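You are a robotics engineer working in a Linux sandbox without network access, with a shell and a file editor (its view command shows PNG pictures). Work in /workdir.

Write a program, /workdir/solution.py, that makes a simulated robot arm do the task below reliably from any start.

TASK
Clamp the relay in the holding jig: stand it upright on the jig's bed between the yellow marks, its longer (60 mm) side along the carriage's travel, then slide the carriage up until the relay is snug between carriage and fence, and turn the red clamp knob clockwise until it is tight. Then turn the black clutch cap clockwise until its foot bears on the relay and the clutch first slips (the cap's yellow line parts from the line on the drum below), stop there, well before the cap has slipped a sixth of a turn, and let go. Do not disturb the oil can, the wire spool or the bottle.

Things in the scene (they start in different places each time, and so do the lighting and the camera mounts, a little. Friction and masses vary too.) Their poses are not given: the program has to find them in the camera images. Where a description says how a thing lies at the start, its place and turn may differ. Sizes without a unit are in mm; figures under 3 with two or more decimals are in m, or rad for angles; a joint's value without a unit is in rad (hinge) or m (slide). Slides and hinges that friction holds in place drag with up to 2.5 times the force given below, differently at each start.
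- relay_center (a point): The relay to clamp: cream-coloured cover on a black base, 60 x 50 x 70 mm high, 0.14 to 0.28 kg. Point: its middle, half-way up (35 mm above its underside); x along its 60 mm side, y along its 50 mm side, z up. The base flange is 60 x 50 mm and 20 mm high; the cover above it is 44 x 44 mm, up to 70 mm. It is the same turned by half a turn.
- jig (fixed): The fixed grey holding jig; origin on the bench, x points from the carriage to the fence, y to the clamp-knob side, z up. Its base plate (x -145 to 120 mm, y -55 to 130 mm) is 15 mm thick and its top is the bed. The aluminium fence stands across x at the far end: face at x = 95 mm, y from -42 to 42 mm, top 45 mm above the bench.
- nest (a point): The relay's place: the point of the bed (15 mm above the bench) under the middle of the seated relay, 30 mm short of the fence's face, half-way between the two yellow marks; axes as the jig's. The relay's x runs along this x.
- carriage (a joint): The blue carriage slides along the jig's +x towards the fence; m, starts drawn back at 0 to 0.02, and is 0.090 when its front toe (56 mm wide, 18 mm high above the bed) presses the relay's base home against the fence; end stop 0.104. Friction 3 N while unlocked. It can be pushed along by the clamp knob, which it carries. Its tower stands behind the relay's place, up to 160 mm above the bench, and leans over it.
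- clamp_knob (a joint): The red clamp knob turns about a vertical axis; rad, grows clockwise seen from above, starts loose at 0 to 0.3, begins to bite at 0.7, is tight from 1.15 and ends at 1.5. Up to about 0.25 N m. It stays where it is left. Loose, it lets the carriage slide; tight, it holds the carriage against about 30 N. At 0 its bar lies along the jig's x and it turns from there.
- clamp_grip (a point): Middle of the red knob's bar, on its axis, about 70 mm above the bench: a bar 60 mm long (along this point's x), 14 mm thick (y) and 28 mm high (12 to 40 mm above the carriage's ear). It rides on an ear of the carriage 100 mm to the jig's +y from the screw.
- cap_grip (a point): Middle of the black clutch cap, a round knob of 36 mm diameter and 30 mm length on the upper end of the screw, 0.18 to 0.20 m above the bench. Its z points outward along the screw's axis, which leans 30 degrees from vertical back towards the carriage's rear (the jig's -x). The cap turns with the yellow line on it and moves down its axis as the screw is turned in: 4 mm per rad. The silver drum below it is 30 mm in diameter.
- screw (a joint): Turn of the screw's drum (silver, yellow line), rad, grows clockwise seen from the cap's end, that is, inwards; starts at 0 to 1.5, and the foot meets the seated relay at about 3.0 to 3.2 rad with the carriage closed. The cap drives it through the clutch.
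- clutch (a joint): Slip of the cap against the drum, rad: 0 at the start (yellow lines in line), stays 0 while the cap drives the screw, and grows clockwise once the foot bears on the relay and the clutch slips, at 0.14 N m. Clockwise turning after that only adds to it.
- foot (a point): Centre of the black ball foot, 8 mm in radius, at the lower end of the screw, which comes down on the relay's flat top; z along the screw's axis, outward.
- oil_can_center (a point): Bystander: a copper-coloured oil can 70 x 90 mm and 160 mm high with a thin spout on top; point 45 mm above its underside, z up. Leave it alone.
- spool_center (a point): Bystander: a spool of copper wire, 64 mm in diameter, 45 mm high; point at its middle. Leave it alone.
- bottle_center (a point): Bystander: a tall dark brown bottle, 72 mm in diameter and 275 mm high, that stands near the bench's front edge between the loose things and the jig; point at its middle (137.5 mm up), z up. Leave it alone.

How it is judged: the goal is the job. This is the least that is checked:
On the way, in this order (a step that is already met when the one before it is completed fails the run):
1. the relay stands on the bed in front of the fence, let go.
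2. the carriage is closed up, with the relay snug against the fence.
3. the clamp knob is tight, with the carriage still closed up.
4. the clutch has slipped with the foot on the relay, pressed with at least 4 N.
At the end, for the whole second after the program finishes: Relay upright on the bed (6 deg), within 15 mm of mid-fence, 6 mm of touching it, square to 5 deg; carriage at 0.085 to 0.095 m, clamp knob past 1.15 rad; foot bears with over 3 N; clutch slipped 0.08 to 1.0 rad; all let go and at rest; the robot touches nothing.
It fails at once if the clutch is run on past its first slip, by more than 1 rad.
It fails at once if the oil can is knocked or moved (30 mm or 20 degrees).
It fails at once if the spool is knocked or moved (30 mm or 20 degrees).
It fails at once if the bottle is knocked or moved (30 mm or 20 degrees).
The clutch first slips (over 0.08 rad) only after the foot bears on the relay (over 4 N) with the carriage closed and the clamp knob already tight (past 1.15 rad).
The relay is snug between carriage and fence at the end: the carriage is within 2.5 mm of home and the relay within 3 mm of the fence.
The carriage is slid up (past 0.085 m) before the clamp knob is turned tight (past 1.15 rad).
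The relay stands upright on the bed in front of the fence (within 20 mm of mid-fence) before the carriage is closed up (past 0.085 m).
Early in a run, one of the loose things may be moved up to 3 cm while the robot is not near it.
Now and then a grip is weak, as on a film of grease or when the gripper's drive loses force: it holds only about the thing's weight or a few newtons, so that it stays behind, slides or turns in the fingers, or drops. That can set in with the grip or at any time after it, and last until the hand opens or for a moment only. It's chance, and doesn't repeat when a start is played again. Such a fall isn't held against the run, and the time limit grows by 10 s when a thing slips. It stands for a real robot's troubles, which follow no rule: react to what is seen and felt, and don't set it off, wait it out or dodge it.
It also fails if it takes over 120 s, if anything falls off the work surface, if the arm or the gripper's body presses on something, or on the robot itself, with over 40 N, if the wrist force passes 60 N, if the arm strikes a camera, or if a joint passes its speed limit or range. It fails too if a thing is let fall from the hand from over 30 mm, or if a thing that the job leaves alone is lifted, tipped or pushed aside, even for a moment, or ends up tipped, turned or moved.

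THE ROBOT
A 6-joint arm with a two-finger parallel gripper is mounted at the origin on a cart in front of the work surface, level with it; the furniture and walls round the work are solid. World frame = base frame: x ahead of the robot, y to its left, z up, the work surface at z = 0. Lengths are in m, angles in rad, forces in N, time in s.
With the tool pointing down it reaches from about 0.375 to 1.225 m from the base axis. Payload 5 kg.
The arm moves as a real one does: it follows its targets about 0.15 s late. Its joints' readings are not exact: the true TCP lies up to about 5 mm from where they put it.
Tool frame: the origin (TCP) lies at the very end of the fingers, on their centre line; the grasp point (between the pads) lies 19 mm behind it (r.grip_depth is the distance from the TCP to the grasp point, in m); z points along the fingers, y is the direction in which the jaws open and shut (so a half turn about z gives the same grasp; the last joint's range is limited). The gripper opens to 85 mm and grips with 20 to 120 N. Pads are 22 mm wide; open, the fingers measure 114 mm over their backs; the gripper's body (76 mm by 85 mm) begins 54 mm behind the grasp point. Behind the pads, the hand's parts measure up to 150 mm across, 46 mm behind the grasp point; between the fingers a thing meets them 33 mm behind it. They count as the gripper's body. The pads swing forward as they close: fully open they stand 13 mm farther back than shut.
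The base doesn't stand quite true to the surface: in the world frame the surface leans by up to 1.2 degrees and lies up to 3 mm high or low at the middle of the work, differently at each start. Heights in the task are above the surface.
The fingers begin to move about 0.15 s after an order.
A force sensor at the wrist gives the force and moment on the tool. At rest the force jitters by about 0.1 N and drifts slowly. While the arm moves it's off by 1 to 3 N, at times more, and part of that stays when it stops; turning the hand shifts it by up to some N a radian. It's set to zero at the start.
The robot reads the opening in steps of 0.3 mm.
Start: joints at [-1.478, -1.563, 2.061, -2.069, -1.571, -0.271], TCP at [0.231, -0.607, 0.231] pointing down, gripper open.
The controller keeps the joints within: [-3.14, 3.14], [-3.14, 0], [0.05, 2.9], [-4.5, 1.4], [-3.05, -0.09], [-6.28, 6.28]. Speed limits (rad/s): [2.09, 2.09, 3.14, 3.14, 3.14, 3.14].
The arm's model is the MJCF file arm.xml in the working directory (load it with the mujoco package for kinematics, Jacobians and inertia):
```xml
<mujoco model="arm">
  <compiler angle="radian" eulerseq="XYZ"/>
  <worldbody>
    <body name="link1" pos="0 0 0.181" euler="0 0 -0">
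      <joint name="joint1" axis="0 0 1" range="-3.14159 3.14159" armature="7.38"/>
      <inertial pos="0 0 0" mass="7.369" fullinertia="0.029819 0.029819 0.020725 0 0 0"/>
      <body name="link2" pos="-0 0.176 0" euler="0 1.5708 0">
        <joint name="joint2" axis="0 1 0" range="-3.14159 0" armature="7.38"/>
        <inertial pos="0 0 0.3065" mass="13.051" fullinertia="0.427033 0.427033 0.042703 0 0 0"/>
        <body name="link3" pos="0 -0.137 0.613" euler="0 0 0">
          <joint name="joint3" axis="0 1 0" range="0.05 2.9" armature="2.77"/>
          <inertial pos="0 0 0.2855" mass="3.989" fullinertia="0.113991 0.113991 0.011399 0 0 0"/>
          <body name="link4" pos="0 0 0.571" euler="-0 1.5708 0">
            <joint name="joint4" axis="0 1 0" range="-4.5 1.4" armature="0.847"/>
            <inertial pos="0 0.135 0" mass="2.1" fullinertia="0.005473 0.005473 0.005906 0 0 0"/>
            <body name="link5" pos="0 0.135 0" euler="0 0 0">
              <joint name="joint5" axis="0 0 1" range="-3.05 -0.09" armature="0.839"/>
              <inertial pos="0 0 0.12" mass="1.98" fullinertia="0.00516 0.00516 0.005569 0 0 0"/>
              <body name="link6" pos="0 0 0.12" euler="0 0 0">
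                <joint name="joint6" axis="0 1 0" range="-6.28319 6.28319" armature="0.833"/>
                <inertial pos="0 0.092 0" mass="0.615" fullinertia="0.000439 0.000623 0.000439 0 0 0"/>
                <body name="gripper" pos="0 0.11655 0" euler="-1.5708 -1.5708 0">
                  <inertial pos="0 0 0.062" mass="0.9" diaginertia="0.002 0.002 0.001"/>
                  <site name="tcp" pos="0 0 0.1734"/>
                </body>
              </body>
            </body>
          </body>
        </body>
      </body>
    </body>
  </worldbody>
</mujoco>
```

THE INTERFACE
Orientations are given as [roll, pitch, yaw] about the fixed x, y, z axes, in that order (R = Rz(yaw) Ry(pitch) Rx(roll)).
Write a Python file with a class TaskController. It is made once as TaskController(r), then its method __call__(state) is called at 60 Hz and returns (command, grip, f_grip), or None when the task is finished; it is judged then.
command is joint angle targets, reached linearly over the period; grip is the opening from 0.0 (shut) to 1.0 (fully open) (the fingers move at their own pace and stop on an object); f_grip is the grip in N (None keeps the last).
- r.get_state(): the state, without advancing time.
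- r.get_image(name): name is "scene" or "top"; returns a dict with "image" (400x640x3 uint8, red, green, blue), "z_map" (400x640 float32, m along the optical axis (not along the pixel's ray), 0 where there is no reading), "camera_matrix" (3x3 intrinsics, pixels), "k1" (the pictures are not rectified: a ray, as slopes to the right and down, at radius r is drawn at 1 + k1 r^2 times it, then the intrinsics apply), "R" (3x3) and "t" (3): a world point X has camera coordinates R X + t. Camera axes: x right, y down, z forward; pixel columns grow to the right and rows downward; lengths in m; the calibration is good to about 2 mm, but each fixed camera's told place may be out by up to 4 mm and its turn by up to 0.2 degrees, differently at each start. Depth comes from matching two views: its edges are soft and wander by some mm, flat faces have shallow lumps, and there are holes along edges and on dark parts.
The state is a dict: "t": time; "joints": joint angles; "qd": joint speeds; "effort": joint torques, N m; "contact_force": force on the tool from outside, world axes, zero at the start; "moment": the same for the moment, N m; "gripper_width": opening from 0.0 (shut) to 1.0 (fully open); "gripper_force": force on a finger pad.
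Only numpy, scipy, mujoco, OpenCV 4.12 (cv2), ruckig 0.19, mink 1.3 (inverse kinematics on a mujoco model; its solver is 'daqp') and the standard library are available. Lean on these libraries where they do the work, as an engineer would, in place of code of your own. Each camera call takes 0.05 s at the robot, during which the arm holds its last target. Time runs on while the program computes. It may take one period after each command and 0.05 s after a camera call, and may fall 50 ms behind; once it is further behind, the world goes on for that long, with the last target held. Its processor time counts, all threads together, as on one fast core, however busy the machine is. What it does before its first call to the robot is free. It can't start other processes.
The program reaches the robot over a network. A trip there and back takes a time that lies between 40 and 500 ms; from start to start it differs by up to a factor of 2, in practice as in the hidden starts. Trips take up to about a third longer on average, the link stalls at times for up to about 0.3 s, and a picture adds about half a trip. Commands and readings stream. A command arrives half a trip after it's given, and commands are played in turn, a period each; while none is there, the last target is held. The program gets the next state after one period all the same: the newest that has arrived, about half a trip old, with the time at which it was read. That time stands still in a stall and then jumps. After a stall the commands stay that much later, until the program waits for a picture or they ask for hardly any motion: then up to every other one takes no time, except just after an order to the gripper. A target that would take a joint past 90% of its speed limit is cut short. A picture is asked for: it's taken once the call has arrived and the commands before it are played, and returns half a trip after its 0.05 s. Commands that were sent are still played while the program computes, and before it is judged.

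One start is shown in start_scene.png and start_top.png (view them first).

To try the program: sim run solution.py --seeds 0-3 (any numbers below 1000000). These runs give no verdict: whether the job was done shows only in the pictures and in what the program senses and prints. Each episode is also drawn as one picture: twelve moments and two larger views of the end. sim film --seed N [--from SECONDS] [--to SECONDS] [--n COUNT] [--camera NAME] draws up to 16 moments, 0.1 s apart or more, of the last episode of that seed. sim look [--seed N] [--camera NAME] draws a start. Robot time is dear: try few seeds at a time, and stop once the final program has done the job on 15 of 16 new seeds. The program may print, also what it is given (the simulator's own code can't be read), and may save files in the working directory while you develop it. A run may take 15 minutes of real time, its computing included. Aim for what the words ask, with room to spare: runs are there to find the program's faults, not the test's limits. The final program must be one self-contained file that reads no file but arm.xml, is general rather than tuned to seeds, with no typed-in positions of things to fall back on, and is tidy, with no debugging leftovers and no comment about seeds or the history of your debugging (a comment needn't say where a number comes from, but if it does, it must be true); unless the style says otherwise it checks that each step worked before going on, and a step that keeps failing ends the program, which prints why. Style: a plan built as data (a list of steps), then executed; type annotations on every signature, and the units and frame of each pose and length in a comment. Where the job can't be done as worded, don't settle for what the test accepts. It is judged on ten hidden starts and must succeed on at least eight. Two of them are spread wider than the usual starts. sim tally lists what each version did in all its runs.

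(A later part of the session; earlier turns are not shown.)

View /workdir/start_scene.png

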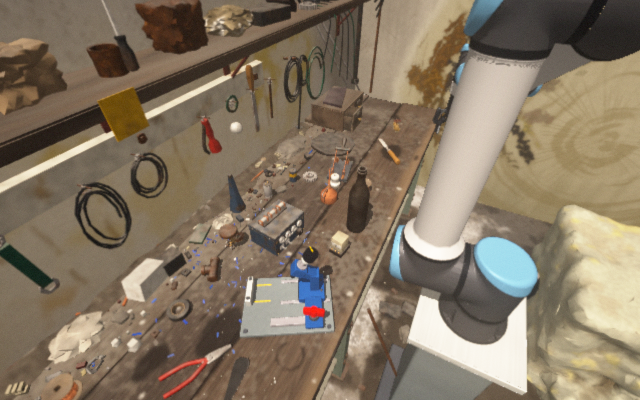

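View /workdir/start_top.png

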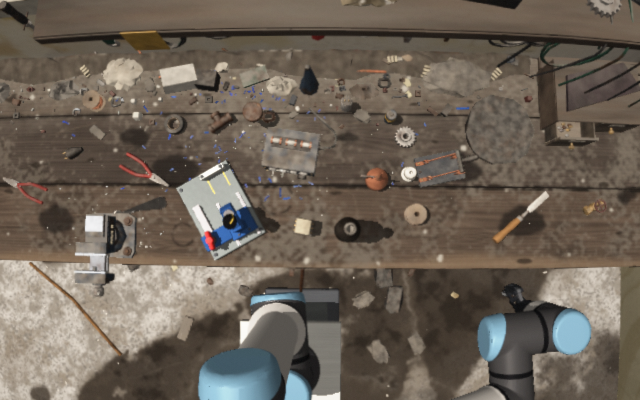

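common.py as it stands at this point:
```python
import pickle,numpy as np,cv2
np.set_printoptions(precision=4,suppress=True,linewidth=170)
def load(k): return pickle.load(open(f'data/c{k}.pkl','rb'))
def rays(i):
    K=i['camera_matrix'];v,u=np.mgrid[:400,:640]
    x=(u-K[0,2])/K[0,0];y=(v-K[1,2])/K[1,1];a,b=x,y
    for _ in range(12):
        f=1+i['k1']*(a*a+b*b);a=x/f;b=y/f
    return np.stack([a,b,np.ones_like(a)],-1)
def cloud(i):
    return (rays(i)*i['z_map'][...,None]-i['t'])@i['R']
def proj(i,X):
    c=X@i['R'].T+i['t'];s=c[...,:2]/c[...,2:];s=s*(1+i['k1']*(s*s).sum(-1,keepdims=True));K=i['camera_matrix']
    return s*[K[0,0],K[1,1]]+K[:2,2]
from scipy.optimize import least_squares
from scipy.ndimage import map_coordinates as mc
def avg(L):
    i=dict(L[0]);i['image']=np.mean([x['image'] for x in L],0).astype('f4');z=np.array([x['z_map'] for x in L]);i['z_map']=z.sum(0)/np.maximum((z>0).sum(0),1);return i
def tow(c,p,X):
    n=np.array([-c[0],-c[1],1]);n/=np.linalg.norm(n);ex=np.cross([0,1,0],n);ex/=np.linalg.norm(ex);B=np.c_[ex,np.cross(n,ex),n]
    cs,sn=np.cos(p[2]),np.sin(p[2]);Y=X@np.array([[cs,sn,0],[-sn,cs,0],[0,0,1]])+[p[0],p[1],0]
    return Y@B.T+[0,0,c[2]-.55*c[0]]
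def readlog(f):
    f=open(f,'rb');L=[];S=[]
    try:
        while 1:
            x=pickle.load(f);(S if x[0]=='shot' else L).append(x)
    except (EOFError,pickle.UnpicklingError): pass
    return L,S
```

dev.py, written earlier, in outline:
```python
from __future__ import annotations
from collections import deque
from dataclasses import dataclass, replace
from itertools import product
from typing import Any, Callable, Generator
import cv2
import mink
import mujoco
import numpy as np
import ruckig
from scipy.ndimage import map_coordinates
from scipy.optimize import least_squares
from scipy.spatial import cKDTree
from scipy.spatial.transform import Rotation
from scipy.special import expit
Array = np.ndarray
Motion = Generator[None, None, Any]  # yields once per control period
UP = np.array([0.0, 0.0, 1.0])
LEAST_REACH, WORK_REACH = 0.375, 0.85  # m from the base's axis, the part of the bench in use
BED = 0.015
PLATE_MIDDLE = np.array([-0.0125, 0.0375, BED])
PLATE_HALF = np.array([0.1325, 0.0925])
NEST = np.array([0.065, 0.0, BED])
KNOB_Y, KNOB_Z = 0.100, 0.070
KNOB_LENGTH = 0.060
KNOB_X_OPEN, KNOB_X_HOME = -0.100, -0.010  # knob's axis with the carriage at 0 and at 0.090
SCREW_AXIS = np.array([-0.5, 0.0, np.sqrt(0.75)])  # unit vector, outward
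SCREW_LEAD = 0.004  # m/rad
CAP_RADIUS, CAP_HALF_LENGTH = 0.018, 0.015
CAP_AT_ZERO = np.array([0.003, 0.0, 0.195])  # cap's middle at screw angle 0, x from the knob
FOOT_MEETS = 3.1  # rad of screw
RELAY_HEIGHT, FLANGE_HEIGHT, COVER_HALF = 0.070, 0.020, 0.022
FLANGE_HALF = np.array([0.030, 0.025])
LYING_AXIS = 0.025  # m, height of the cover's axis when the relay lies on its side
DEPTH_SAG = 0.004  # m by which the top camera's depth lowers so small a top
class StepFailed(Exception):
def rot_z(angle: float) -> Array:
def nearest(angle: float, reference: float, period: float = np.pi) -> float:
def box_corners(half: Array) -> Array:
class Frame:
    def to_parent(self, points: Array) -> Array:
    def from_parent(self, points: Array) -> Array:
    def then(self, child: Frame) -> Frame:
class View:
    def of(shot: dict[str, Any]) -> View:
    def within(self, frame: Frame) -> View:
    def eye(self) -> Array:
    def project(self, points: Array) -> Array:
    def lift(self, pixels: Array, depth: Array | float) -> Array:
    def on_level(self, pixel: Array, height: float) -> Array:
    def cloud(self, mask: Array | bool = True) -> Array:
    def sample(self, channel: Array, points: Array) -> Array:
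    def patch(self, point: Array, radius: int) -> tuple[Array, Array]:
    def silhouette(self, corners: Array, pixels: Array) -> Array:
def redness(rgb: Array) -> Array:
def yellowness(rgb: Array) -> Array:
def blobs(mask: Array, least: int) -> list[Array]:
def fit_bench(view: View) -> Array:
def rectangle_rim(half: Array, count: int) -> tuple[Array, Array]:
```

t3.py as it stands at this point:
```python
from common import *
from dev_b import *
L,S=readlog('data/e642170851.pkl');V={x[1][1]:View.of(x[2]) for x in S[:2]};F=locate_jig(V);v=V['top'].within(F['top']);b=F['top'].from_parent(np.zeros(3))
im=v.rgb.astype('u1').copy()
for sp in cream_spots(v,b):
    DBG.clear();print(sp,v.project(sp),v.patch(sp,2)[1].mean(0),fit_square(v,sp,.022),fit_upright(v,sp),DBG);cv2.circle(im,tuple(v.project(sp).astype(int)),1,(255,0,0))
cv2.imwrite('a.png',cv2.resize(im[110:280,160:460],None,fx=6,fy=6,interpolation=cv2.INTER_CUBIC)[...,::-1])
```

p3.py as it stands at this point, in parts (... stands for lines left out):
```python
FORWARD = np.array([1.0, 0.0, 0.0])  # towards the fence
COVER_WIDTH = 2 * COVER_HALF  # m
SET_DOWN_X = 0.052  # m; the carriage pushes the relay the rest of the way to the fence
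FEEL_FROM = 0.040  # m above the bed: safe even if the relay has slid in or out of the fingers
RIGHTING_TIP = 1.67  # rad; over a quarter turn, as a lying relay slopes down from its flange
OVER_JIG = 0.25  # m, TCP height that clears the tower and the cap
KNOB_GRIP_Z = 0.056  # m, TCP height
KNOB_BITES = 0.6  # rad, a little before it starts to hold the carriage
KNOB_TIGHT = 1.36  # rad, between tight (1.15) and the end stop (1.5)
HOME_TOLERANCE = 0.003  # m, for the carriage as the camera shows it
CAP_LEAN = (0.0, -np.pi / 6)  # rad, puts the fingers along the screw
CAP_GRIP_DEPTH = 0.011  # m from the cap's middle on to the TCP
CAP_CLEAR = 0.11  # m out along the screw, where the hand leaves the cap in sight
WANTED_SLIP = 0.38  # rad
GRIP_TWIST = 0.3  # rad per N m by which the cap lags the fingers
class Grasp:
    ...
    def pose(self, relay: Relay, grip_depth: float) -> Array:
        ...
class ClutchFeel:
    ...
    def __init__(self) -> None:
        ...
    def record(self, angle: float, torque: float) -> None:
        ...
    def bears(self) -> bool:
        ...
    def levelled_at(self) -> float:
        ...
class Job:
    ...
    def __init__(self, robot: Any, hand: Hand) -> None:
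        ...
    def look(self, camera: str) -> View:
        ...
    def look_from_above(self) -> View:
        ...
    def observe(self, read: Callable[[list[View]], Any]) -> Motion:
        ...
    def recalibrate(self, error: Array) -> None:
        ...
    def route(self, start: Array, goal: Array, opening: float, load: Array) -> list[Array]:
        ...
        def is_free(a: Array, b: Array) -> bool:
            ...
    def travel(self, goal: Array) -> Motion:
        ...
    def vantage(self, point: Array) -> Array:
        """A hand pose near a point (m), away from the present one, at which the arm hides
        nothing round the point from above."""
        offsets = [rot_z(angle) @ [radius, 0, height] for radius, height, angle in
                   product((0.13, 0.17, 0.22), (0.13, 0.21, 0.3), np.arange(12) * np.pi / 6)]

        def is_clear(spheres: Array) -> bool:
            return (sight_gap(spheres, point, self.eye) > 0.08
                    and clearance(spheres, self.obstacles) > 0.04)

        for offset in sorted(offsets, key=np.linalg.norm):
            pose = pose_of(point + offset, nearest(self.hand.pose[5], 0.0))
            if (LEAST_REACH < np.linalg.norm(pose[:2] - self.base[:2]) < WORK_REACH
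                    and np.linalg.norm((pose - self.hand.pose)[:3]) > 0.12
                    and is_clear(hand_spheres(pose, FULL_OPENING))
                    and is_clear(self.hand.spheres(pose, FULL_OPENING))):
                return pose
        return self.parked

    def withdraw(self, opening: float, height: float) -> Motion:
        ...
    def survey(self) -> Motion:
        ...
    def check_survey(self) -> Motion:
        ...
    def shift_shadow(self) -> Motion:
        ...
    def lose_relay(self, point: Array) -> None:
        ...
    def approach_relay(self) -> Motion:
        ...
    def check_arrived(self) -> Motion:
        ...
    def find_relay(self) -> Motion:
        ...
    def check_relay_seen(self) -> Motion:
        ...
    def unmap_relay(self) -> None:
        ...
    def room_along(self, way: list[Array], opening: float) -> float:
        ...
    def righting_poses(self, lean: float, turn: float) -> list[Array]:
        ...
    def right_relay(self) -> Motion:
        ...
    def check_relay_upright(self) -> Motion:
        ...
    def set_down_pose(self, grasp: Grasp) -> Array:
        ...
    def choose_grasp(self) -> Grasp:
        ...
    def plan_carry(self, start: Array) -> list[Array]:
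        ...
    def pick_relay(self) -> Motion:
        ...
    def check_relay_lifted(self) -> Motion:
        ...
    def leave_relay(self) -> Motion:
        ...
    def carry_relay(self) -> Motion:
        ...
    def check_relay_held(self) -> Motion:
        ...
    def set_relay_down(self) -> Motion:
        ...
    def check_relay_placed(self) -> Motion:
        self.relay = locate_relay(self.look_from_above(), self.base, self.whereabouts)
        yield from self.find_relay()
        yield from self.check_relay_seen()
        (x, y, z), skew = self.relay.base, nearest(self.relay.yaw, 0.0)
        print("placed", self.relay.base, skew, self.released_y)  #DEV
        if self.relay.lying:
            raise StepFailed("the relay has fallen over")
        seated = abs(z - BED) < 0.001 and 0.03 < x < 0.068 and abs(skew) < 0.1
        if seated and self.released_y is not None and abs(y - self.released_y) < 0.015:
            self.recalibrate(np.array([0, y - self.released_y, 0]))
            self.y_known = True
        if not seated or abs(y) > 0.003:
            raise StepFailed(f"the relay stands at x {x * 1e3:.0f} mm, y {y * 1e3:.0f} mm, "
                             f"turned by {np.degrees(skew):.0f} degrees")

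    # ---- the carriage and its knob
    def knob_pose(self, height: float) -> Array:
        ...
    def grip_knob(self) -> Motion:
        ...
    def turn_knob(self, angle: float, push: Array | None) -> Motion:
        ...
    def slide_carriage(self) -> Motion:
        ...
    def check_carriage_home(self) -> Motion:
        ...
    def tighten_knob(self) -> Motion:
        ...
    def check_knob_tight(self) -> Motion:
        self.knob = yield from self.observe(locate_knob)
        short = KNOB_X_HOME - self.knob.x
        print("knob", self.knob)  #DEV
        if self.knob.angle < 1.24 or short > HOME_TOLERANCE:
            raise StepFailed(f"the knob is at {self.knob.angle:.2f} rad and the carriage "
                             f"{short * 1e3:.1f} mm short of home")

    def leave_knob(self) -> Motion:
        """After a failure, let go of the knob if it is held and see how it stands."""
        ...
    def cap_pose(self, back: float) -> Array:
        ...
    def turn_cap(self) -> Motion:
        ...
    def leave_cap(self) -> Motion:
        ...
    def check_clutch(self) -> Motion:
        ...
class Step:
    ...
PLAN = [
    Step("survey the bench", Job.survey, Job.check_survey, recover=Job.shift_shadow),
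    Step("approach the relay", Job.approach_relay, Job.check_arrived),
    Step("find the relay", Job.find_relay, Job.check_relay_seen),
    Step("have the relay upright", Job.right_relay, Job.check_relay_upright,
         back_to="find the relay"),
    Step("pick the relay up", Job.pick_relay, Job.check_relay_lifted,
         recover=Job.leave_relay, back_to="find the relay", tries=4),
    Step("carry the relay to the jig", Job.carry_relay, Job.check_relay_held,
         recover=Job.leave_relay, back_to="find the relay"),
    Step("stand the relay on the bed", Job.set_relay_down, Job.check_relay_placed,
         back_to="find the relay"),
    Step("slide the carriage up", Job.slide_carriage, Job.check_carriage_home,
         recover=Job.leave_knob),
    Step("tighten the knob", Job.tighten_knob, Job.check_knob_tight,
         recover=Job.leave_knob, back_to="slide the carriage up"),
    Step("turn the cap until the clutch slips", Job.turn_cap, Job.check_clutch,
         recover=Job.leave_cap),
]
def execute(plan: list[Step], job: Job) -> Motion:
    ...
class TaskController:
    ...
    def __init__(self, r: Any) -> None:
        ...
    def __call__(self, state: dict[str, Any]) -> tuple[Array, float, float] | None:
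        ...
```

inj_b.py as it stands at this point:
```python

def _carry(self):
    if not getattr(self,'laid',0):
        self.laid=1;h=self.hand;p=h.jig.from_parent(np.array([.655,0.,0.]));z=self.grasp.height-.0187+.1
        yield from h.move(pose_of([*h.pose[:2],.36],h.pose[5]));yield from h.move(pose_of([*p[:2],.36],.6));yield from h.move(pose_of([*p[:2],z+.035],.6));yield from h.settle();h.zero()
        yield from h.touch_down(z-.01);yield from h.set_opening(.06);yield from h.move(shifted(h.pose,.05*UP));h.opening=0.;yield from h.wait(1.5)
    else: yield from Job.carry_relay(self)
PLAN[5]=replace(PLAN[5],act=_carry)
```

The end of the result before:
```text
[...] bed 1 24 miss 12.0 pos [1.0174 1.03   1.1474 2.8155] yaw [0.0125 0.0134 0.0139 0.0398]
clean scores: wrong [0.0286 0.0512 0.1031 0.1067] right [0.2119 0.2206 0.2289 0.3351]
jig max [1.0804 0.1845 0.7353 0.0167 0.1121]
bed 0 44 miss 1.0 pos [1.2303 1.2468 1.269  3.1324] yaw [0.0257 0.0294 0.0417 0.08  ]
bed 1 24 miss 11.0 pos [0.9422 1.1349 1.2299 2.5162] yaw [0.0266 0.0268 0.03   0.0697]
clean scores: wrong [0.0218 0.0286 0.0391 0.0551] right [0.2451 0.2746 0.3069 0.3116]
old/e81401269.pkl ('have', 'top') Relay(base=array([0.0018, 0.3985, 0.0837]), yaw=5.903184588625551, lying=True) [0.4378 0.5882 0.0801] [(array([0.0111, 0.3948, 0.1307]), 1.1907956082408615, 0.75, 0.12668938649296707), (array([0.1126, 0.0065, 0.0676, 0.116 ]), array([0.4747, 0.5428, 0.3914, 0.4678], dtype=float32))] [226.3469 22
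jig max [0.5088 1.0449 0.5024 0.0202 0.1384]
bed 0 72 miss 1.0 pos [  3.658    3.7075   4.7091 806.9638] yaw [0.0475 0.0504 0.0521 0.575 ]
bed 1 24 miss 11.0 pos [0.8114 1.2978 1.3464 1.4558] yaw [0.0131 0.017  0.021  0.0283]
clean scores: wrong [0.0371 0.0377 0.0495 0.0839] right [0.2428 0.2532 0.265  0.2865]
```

```bash
cd /workdir; cat > t3.py <<'E'
from common import *
from dev import *
import glob
for f in sorted(glob.glob('old/e*'))+glob.glob('data/e*'):
  L,S=readlog(f)
  try: V={x[1][1]:View.of(x[2]) for x in S[:2]};F=locate_jig(V)
  except Exception: continue
  o=[]
  for _,tag,sh in S:
    if tag in(('tighten','scene'),('turn','scene')):
      try: k=locate_knob([View.of(sh).within(F['scene'])]);o.append(f'{tag[0]} {k.x*1e3:.1f} {k.angle:.2f}')
      except StepFailed: o.append('unseen')
  if o: print(f'T {max(l[5] for l in L if l[0]=="turn"):.2f}',*o)
E
python t3.py; cat p1.py p2.py p3.py inj_b.py tail.py > dev_b.py; sim run dev_b.py --seeds 20 | cut -c1-200
```

```text
T 0.34 tighten -10.6 1.36 turn -10.7 1.36
T 0.22 tighten -11.4 1.35 turn -11.5 1.34
T 0.25 tighten -11.4 1.35 turn -11.5 1.35
T 0.19 tighten -10.2 1.34 turn -10.2 1.34
T 0.34 tighten -10.0 1.38 turn -10.2 1.38
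T 0.31 tighten -9.9 1.38 turn -9.9 1.38 turn -9.9 1.38 turn -9.9 1.38 turn -9.9 1.38
T 0.30 tighten -9.9 1.37 turn -9.9 1.38
T 0.16 tighten -9.7 1.34 turn -9.7 1.34
T 0.32 tighten -11.4 1.37 turn -11.5 1.36
T 0.19 tighten -11.3 1.34 turn -11.4 1.35
T 0.17 tighten -11.1 1.36 turn -11.1 1.37
T 0.34 tighten -10.0 1.38 turn -10.2 1.38 turn -10.2 1.38 turn -10.2 1.38
T 0.28 tighten -11.1 1.37 turn -11.3 1.38
T 0.27 tighten -10.7 1.34 turn -10.9 1.35
T 0.28 tighten -10.3 1.37 turn -10.7 1.37
T 0.35 tighten -10.4 1.34 turn -10.5 1.33 turn -10.5 1.33 turn -10.5 1.33
T 0.26 tighten -10.9 1.36 turn -11.0 1.36
T 0.19 tighten -10.9 0.80 tighten -10.9 0.87 tighten -11.0 1.35 turn -11.0 1.35 turn -11.1 1.35
seed 20: ran (58.66 s, 2.98 s of it while the program computed)
  peaks (forces smoothed over 0.04 s; joint_speed as a share of its limit): {'wrist_N': 28.27, 'joint_speed': 0.56}
  printed:
    data/e385995235.pkl
      1.1 s  done: survey the bench
      4.4 s  done: approach the relay
      6.8 s  done: find the relay
      6.8 s  done: have the relay upright
    grasp Grasp(height=0.055, lean=0.0, opening=0.085) 0.07212938110236893 Relay(base=array([-0.3882, -0.3535,  0.    ]), yaw=0.7352401263892603, lying=False)
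    carry [[-0.388, -0.353, 0.186, 0.0, 0.0, 0.735], [-0.08, -0.287, 0.186, 0.0, 0.0, 0.368], [0.052, 0.0, 0.186, 0.0, 0.0, 0.0], [0.052, 0.0, 0.091, 0.0, 0.0, 0.0]]
     10.8 s  done: pick the relay up
     24.1 s  failed: carry the relay to the jig: the relay has dropped
     35.7 s  failed: find the relay: the relay is not in sight
     46.1 s  failed: find the relay: the relay is not in sight
     56.6 s  failed: find the relay: the relay is not in sight
    Giving up: 'find the relay' failed 3 times: the relay is not in sight
seed 20 drawn, picture: /workdir/pics/film_37_20.png
1 run
```

```bash
cd /workdir; cat > t3.py <<'E'
from common import *
from dev import *
L,S=readlog('data/e385995235.pkl');V={x[1][1]:View.of(x[2]) for x in S[:2]};F=locate_jig(V);b=F['top'].from_parent(np.zeros(3));ims=[]
for _,tag,sh in S[3:7]:
    v=View.of(sh).within(F['top']);DBG.clear();print(locate_relay(v,b,F['top'].from_parent(np.array([.6,0,0]))),DBG)
    ims.append(cv2.resize(sh['image'][110:210,220:320],(500,500),interpolation=cv2.INTER_CUBIC))
cv2.imwrite('a.png',np.hstack(ims)[...,::-1])
E
python t3.py | cut -c1-600
```

View /workdir/a.png

```text
Relay(base=array([-0.0237, -0.2262,  0.0943]), yaw=0.6242867829183487, lying=False) [(array([-0.0237, -0.2262,  0.1643]), 0.6242867829183487, 0.8583333333333333, 0.16026623772272844), [0.36036252975463867, -0.020283222198486328]]
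Relay(base=array([-0.0239, -0.2261,  0.0955]), yaw=0.6240819538876855, lying=False) [(array([-0.0239, -0.2261,  0.1655]), 0.6240819538876855, 0.85, 0.1614843142232895), [0.35087792078653973, -0.01847378412882487]]
Relay(base=array([-0.0238, -0.226 ,  0.0952]), yaw=0.6254907479987276, lying=False) [(array([-0.0238, -0.226 ,  0.1652]), 0.6254907479987276, 0.825, 0.16116410976861198), [0.3505104382832845, -0.016555150349934895]]
Relay(base=array([-0.0241, -0.2261,  0.0966]), yaw=0.6252107477720388, lying=False) [(array([-0.0241, -0.2261,  0.1666]), 0.6252107477720388, 0.875, 0.1626253051013003), [0.35286982854207355, -0.01531076431274414]]
```

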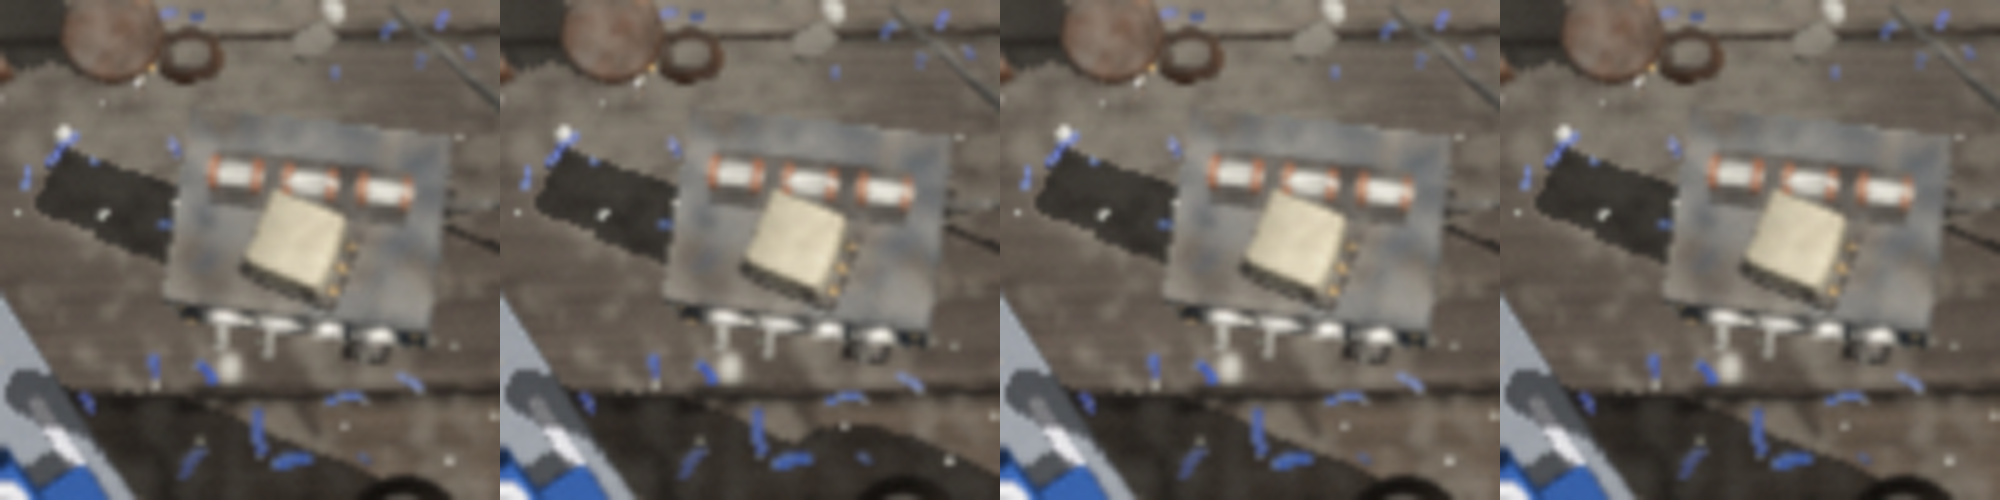

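```bash
cd /workdir; python - <<'E'
s=open('p3.py').read()
s=s.replace("(0.13, 0.21, 0.3), np.arange","(0.19, 0.3), np.arange")
s=s.replace('''turned by {np.degrees(skew):.0f} degrees")
''','''turned by {np.degrees(skew):.0f} degrees")
        print(f"The relay stands {y * 1e3:+.1f} mm from mid-way between the marks.")
''')
s=s.replace('''{short * 1e3:.1f} mm short of home")
''','''{short * 1e3:.1f} mm short of home")
        print(f"The knob is at {self.knob.angle:.2f} rad, "
              f"the carriage {-short * 1e3:+.1f} mm from home.")
''')
open('p3.py','w').write(s)
s=open('inj_b.py').read().replace("yield from h.wait(1.5)","yield from h.wait(1.5);self.whereabouts=h.measured[:3]")
open('inj_b.py','w').write(s)
E
cat p1.py p2.py p3.py inj_b.py tail.py > dev_b.py; sim run dev_b.py --seeds 20 | cut -c1-170;  cat p1.py p2.py p3.py | grep -v '#DEV' > solution.py; awk 'length>100{print FILENAME":"NR": "length}' solution.py; wc solution.py; sed -n 1,62p solution.py; sed -n '/^# ---.* motion/,/^# ---.* task/p' solution.py
```

```text
seed 20: ran (86.55 s, 1.02 s of it while the program computed)
  peaks (forces smoothed over 0.04 s; joint_speed as a share of its limit): {'wrist_N': 28.59, 'joint_speed': 0.67}
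  printed:
    data/e551763875.pkl
      1.1 s  done: survey the bench
      4.4 s  done: approach the relay
      7.1 s  done: find the relay
      7.1 s  done: have the relay upright
    grasp Grasp(height=0.055, lean=0.0, opening=0.085) 0.07541611807199657 Relay(base=array([-0.3883, -0.3535,  0.    ]), yaw=0.7307257516658905, lying=False)
    carry [[-0.388, -0.353, 0.186, 0.0, 0.0, 0.731], [-0.08, -0.287, 0.186, 0.0, 0.0, 0.365], [0.052, 0.0, 0.186, 0.0, 0.0, 0.0], [0.052, 0.0, 0.091, 0.0, 0.0, 0.0]]
     11.4 s  done: pick the relay up
     24.8 s  failed: carry the relay to the jig: the relay has dropped
     28.9 s  done: find the relay
     29.0 s  done: have the relay upright
    grasp Grasp(height=0.055, lean=0.0, opening=0.085) 0.019716455534916775 Relay(base=array([-0.0232, -0.2261,  0.0931]), yaw=0.6276867411787991, lying=False)
    carry [[-0.023, -0.226, 0.169, 0.0, 0.0, 0.628], [-0.013, -0.104, 0.169, 0.0, 0.0, 0.314], [0.052, 0.0, 0.169, 0.0, 0.0, 0.0], [0.052, 0.0, 0.091, 0.0, 0.0, 0.0]]
     32.9 s  done: pick the relay up
     35.8 s  done: carry the relay to the jig
    aside 2.5204559826428295e-05 [ 0.053  -0.0004  0.0522]
    placed [ 0.052  -0.0006  0.015 ] -0.0018228249394915963 -0.0004225106457042796
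    The relay stands -0.6 mm from mid-way between the marks.
     51.5 s  done: stand the relay on the bed
    ear -0.00533565202128089 0.05067824199795723 (5.8492325954770386e-05, 0.050720565021038055)
    home -0.0012063371692045115 [-0.0088  0.0992  0.0581] [-15.4162  -1.7011  -0.9473]
     63.7 s  done: slide the carriage up
    tight [-0.0106  0.0997  0.0582] 0.3175761850469332
    knob Knob(x=-0.009418307810304054, angle=1.3985062688522059)
    The knob is at 1.40 rad, the carriage +0.6 mm from home.
     70.4 s  done: tighten the knob
    cap seen 3.6659196075479414 [(array([ 3.6659, -0.0006,  0.0005]), 0.12622109100666487)] 3.3409954256824532 0.31891762655327377
    The clutch has slipped by about 0.42 rad, at 0.32 N m.
     84.7 s  done: turn the cap until the clutch slips
seed 20 drawn, picture: /workdir/pics/film_38_20.png
1 run
solution.py:374: 101
solution.py:583: 101
solution.py:596: 103
solution.py:1283: 101
 1377  8098 67085 solution.py
"""Clamp the relay in the holding jig.

Units: metres, radians, newtons, seconds.
Frames: "world" is the robot's base. "jig" has its origin on the bench, x from the carriage to
the fence, y towards the clamp knob and z along the bench's normal. Everything is in the jig
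frame unless its comment says otherwise.
"""
from __future__ import annotations

from collections import deque
from dataclasses import dataclass, replace
from itertools import product
from typing import Any, Callable, Generator

import cv2
import mink
import mujoco
import numpy as np
import ruckig
from scipy.ndimage import map_coordinates
from scipy.optimize import least_squares
from scipy.spatial import cKDTree
from scipy.spatial.transform import Rotation
from scipy.special import expit

Array = np.ndarray
Motion = Generator[None, None, Any]  # yields once per control period

UP = np.array([0.0, 0.0, 1.0])
LEAST_REACH, WORK_REACH = 0.375, 0.85  # m from the base's axis, the part of the bench in use

# The jig (m, jig frame).
BED = 0.015
PLATE_MIDDLE = np.array([-0.0125, 0.0375, BED])
PLATE_HALF = np.array([0.1325, 0.0925])
NEST = np.array([0.065, 0.0, BED])
KNOB_Y, KNOB_Z = 0.100, 0.070
KNOB_LENGTH = 0.060
KNOB_X_OPEN, KNOB_X_HOME = -0.100, -0.010  # knob's axis with the carriage at 0 and at 0.090
SCREW_AXIS = np.array([-0.5, 0.0, np.sqrt(0.75)])  # unit vector, outward
SCREW_LEAD = 0.004  # m/rad
CAP_RADIUS, CAP_HALF_LENGTH = 0.018, 0.015
CAP_AT_ZERO = np.array([0.003, 0.0, 0.195])  # cap's middle at screw angle 0, x from the knob
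FOOT_MEETS = 3.1  # rad of screw

# The relay (m, relay frame: origin in the middle of its underside).
RELAY_HEIGHT, FLANGE_HEIGHT, COVER_HALF = 0.070, 0.020, 0.022
FLANGE_HALF = np.array([0.030, 0.025])
LYING_AXIS = 0.025  # m, height of the cover's axis when the relay lies on its side
DEPTH_SAG = 0.004  # m by which the top camera's depth lowers so small a top


class StepFailed(Exception):
    """A step did not have its effect; the message says why."""


def rot_z(angle: float) -> Array:
    """Rotation matrix about z by `angle` (rad)."""
    c, s = np.cos(angle), np.sin(angle)
    return np.array([[c, -s, 0.0], [s, c, 0.0], [0.0, 0.0, 1.0]])


# ------------------------------------------------------------------------------------ motion

PERIOD = 1 / 60  # s
FULL_OPENING = 0.085  # m
SERVO_STIFFNESS = np.array([14e3, 14e3, 6e3, 2.1e3, 2.1e3, 2.1e3])  # N m/rad, by joint
DOWNWARD = np.diag([1.0, -1.0, -1.0])  # the tool's axes when it points down with yaw 0


def pose_of(position: Array, yaw: float, lean: Array | tuple = (0.0, 0.0)) -> Array:
    """A hand pose: TCP x, y, z (m), lean from vertical as a rotation vector x, y (rad) and yaw
    about the fingers' axis (rad, unwrapped). At yaw 0 the jaws close along y."""
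    return np.r_[position, lean, yaw]


def tool_axes(pose: Array) -> Array:
    """Rotation matrix of the tool frame for a hand pose."""
    return Rotation.from_rotvec([pose[3], pose[4], 0]).as_matrix() @ rot_z(pose[5]) @ DOWNWARD


def shifted(pose: Array, shift: Array, turn: float = 0.0) -> Array:
    """A hand pose moved by `shift` (m) and turned counter-clockwise by `turn` (rad)."""
    return pose + np.r_[shift, 0, 0, turn]


class Kinematics:
    """Forward and inverse kinematics of the TCP, world frame."""

    def __init__(self) -> None:
        self.config = mink.Configuration(mujoco.MjModel.from_xml_path("arm.xml"))
        self.task = mink.FrameTask("tcp", "site", position_cost=1.0, orientation_cost=0.3)

    def forward(self, joints: Array) -> Frame:
        self.config.update(joints)
        tcp = self.config.get_transform_frame_to_world("tcp", "site")
        return Frame(tcp.rotation().as_matrix(), tcp.translation())

    def inverse(self, tcp: Frame, seed: Array) -> Array:
        """Joint angles (rad) near `seed` that put the tool frame at `tcp`."""
        self.config.update(seed)
        self.task.set_target(mink.SE3.from_rotation_and_translation(
            mink.SO3.from_matrix(tcp.rotation), tcp.origin))
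        for _ in range(30):
            step = mink.solve_ik(self.config, [self.task], 1.0, "daqp", damping=1e-8)
            self.config.integrate_inplace(step, 0.4 / max(abs(step).max(), 0.4))
            if abs(step).max() < 0.005:
                return self.config.q.copy()
        raise StepFailed("a pose is out of the arm's reach")

    def compliance(self, joints: Array) -> Array:
        """How far (m) the TCP gives way per newton on it: a 3 x 3 matrix, world axes."""
        self.config.update(joints)
        jacobian = self.forward(joints).rotation @ self.config.get_frame_jacobian("tcp", "site")[:3]
        return jacobian / SERVO_STIFFNESS @ jacobian.T

    def spheres(self, joints: Array) -> Array:
        """Rows of centre x, y, z and radius (m, world frame) that cover the arm's links."""
        self.config.update(joints)
        base, shoulder, elbow, wrist1, wrist2, wrist3, flange = self.config.data.xpos[1:8]
        bulge = 0.2 * (wrist2 - wrist1)  # the wrist's housings reach past their joints
        offset = self.config.data.xmat[2].reshape(3, 3)[:, 1] * 0.137
        links = [(base, shoulder, 0.09), (shoulder, elbow + offset, 0.075),
                 (elbow + offset, elbow, 0.075), (elbow, wrist1, 0.05),
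                 (wrist1 - bulge, wrist2 + bulge, 0.05),
                 (wrist2, wrist3, 0.05), (wrist3 + 0.3 * (wrist3 - flange), flange, 0.05)]
        return np.vstack([np.linspace(np.append(a, radius), np.append(b, radius),
                                      int(np.linalg.norm(b - a) / 0.03) + 2)
                          for a, b, radius in links])


def hand_spheres(pose: Array, opening: float) -> Array:
    """Rows of centre x, y, z and radius (m) that cover the hand, opened by `opening` (m)."""
    pad = opening / 2
    finger = [(pad + 0.004, 0.016, 0.012), (pad + 0.004, 0.030, 0.012), (pad + 0.008, 0.046, 0.015),
              (pad + 0.018, 0.065, 0.017), (0.052, 0.088, 0.018), (0.052, 0.110, 0.018)]
    parts = np.array([(side * y, back, radius) for side in (-1, 1) for y, back, radius in finger]
                     + [(0.0, back, 0.046) for back in np.arange(0.11, 0.35, 0.035)])
    local = np.c_[np.zeros(len(parts)), parts[:, 0], -parts[:, 1]]
    return np.c_[local @ tool_axes(pose).T + pose[:3], parts[:, 2]]


def clearance(spheres: Array, columns: Array) -> float:
    """Least gap (m) between spheres and obstacles given as rows of x, y and top height (m)."""
    low, high = spheres[:, :3].min(0) - 0.15, spheres[:, :3].max(0) + 0.15
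    columns = columns[(columns > low).all(1) & (columns[:, :2] < high[:2]).all(1)]
    apart = spheres[:, None, :3] - columns
    apart[..., 2] = np.maximum(apart[..., 2], 0)
    return float((np.linalg.norm(apart, axis=2) - spheres[:, 3:]).min(initial=0.1))


def sight_gap(spheres: Array, point: Array, eye: Array) -> float:
    """Least gap (m) between spheres and the line from a point to a camera's eye."""
    line = (eye - point) / np.linalg.norm(eye - point)
    apart = spheres[:, :3] - point
    along = np.maximum(apart @ line, 0)
    return float((np.linalg.norm(apart - along[:, None] * line, axis=1) - spheres[:, 3]).min())


def map_obstacles(view: View, robot: Array, known: Array) -> Array:
    """Rows of x, y and top height (m) of what stands on the bench, seen from above.

    Where the spheres `robot` (its base first) hide the bench, the rows `known` from before are kept.
    """
    hidden = np.zeros(view.depth.shape, np.uint8)
    for sphere in robot:
        size = view.intrinsics[0, 0] * sphere[3] / view.scene.to_parent(sphere[:3])[2]
        cv2.circle(hidden, tuple(int(x) for x in view.project(sphere[:3])), int(size) + 9, 1, -1)
    points = view.cloud(hidden == 0)
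    reach = np.linalg.norm(points[:, :2] - robot[0, :2], axis=1)
    points = points[(points[:, 2] > 0.02) & (reach > 0.32) & (reach < 1.0)]
    # The depth rounds off the bottle's neck and misses the oil can's spout.
    points[(points[:, 2] > 0.235) & (points[:, 2] < 0.275), 2] = 0.275
    red, green, blue = np.moveaxis(view.rgb, -1, 0)
    copper = (red > 1.4 * green) & (red < 2.3 * green) & (green > 1.15 * blue) & (hidden == 0)
    for blob in blobs(cv2.morphologyEx(copper.astype(np.uint8), cv2.MORPH_OPEN, np.ones((4, 4))), 100):
        can = view.on_level(np.argwhere(blob).mean(0)[::-1], 0.045)
        spout = [can + [x, y, 0.115] for x, y in product((-0.012, 0.012), repeat=2)]
        points = np.vstack([points, spout])
    points = np.vstack([points, known[view.sample(hidden, known) > 0]])
    points = points[np.argsort(-points[:, 2])]
    cells = np.round(points[:, :2] / 0.008) @ [1, 1000]
    return points[np.unique(cells, return_index=True)[1]]


class Hand:
    """Commands the hand and reports what it senses, in the jig frame."""

    def __init__(self, kinematics: Kinematics, state: dict[str, Any]) -> None:
        self.kinematics, self.state = kinematics, state
        self.joints = np.array(state["joints"])  # rad, commanded
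        self.opening, self.squeeze = FULL_OPENING, 40.0  # m and N, commanded
        self.jig = Frame(np.eye(3), np.zeros(3))  # in the world, as the joint readings have it
        self.pose = self.pose_at(self.joints)  # commanded
        self.wrenches: deque[Array] = deque(maxlen=6)  # N and N m, world axes
        self.tare = np.zeros(6)

    def sense(self, state: dict[str, Any]) -> None:
        if state["t"] > self.state["t"] or not self.wrenches:
            self.wrenches.append(np.r_[state["contact_force"], state["moment"]])
        self.state = state

    def set_jig(self, jig: Frame) -> None:
        """Take a new estimate of the jig's frame without moving the hand."""
        self.jig, yaw = jig, self.pose[5]
        self.pose = self.pose_at(self.joints)
        self.pose[5] = nearest(self.pose[5], yaw, 2 * np.pi)

    def pose_at(self, joints: Array) -> Array:
        tcp = self.kinematics.forward(joints)
        axes = self.jig.rotation.T @ tcp.rotation @ DOWNWARD
        lean = Rotation.align_vectors([axes[:, 2]], [UP])[0]
        twist = lean.as_matrix().T @ axes
        return pose_of(self.jig.from_parent(tcp.origin), np.arctan2(twist[1, 0], twist[0, 0]),
                       lean.as_rotvec()[:2])

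    @property
    def measured(self) -> Array:
        """The hand pose by the newest joint readings."""
        pose = self.pose_at(self.state["joints"])
        pose[5] = nearest(pose[5], self.pose[5], 2 * np.pi)
        return pose

    @property
    def width(self) -> float:
        """Gap between the pads (m)."""
        return self.state["gripper_width"] * FULL_OPENING

    @property
    def force(self) -> Array:
        """Force on the hand (N) since `zero`."""
        return (np.mean(self.wrenches, 0) - self.tare)[:3] @ self.jig.rotation

    @property
    def torque(self) -> float:
        """Moment on the hand (N m) since `zero` that resists a clockwise turn."""
        moment = (np.mean(self.wrenches, 0) - self.tare)[3:] @ self.jig.rotation
        return float(-moment @ tool_axes(self.pose)[:, 2])

    def zero(self) -> None:
        self.tare = np.mean(self.wrenches, 0)

    def joints_for(self, pose: Array) -> Array:
        tcp = self.jig.then(Frame(tool_axes(pose), pose[:3]))
        return self.kinematics.inverse(tcp, self.joints)

    def spheres(self, pose: Array, opening: float) -> Array:
        """Rows of centre x, y, z and radius (m) that cover the whole robot at a hand pose."""
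        arm = self.kinematics.spheres(self.joints_for(pose))
        arm[:, :3] = self.jig.from_parent(arm[:, :3])
        return np.vstack([arm, hand_spheres(pose, opening)])

    def command(self, pose: Array) -> None:
        self.joints, self.pose = self.joints_for(pose), pose

    def move(self, goal: Array, speed: float = 0.5, spin: float = 1.8) -> Motion:
        """Straight to a hand pose at up to `speed` (m/s) and `spin` (rad/s)."""
        start, span = self.pose, goal - self.pose
        length, angle = np.linalg.norm(span[:3]) + 1e-4, np.linalg.norm(span[3:]) + 1e-4
        request, profile = ruckig.InputParameter(1), ruckig.Trajectory(1)
        request.target_position = [1.0]
        request.max_velocity = [min(speed / length, spin / angle)]
        request.max_acceleration = [min(1.5 / length, 6.0 / angle)]
        request.max_jerk = [min(12.0 / length, 50.0 / angle)]
        ruckig.Ruckig(1).calculate(request, profile)
        for time in np.arange(PERIOD, profile.duration + PERIOD, PERIOD):
            self.command(start + span * profile.at_time(min(time, profile.duration))[0][0])
            yield

    def comply(self, push: Array | None = None, turn: float = 0.0,
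               feed: Callable[[float], Array] | None = None) -> None:
        """One period of giving way to whatever the hand touches while exerting `push` (N) on it.

        The target is the measured position plus the servos' deflection under `push`, so the
        force stays bounded however late the readings are. The hand also turns clockwise by
        `turn` (rad); `feed` gives the position (m) by yaw (rad) of a part that moves as it turns.
        """
        seen, yaw = self.measured, self.pose[5]
        shift = seen[:3] - self.pose[:3]
        if push is not None:
            give = self.kinematics.compliance(self.joints) @ self.jig.rotation @ push
            shift += give @ self.jig.rotation
        shift *= 0.3
        if feed is not None:
            shift += 0.3 * (feed(yaw) - feed(seen[5])) + feed(yaw - turn) - feed(yaw)
        self.command(shifted(self.pose, shift, -turn))

    def touch_down(self, expected: float) -> Motion:
        """Sink until something bears the hand, or to a little under the `expected` TCP z (m).

        The target stays only as far ahead of the readings as the arm gives under a safe force.
        """
        give = self.kinematics.compliance(self.joints)[2, 2]
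        while self.pose[2] > expected - 0.008:
            if self.force[2] > 7:
                yield from self.lean_on(-6 * UP, 0.5)
                return
            ahead = give * (31 if self.pose[2] > expected + 0.006 else 24)
            sink = np.clip(self.pose[2] - (self.measured[2] - ahead), 0, 0.012 * PERIOD)
            self.command(shifted(self.pose, -sink * UP))
            yield
        yield from self.settle()

    def lean_on(self, push: Array | None, seconds: float) -> Motion:
        """Comply for a while, exerting `push` (N)."""
        end = self.state["t"] + seconds
        while self.state["t"] < end:
            self.comply(push)
            yield

    def grip_fixed(self, size: float, slack: float, squeeze: float) -> Motion:
        """Close with `squeeze` (N) on a part of the jig `size` (m) across, letting it centre
        the hand. The fingers go slowly over the last `slack` (m)."""
        self.squeeze = squeeze
        for self.opening in np.arange(size + slack, size - 0.003, -0.011 * PERIOD):
            self.comply()
            yield
        self.opening = 0.0
        yield from self.lean_on(None, 1.0)
        self.check_grip(size)

    def holds(self, size: float) -> bool:
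        """Whether the fingers are shut on something `size` (m) across."""
        return abs(self.width - size) < 0.003

    def check_grip(self, size: float) -> None:
        """Fail unless the fingers are shut on something `size` (m) across."""
        if not self.holds(size):
            raise StepFailed(f"the fingers are {self.width * 1e3:.0f} mm apart, "
                             f"not {size * 1e3:.0f} mm")

    def set_opening(self, opening: float) -> Motion:
        """Move the fingers to `opening` (m) and wait until they are there or have stopped."""
        self.opening, end = opening, self.state["t"] + 1.6
        while self.state["t"] < end and abs(self.width - opening) > 0.002:
            if opening == 0 and self.state["gripper_force"] > 0.8 * self.squeeze:
                return
            yield

    def wait(self, seconds: float) -> Motion:
        """Hold still until the readings have advanced by `seconds`."""
        end = self.state["t"] + seconds
        while self.state["t"] < end:
            yield

    def settle(self) -> Motion:
        """Hold still until the readings show the arm at rest at its target."""
        end = self.state["t"] + 1.5
        while self.state["t"] < end and (abs(self.state["qd"]).max() > 0.01 or
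                                         abs(self.state["joints"] - self.joints).max() > 0.003):
            yield


# -------------------------------------------------------------------------------------- task
```

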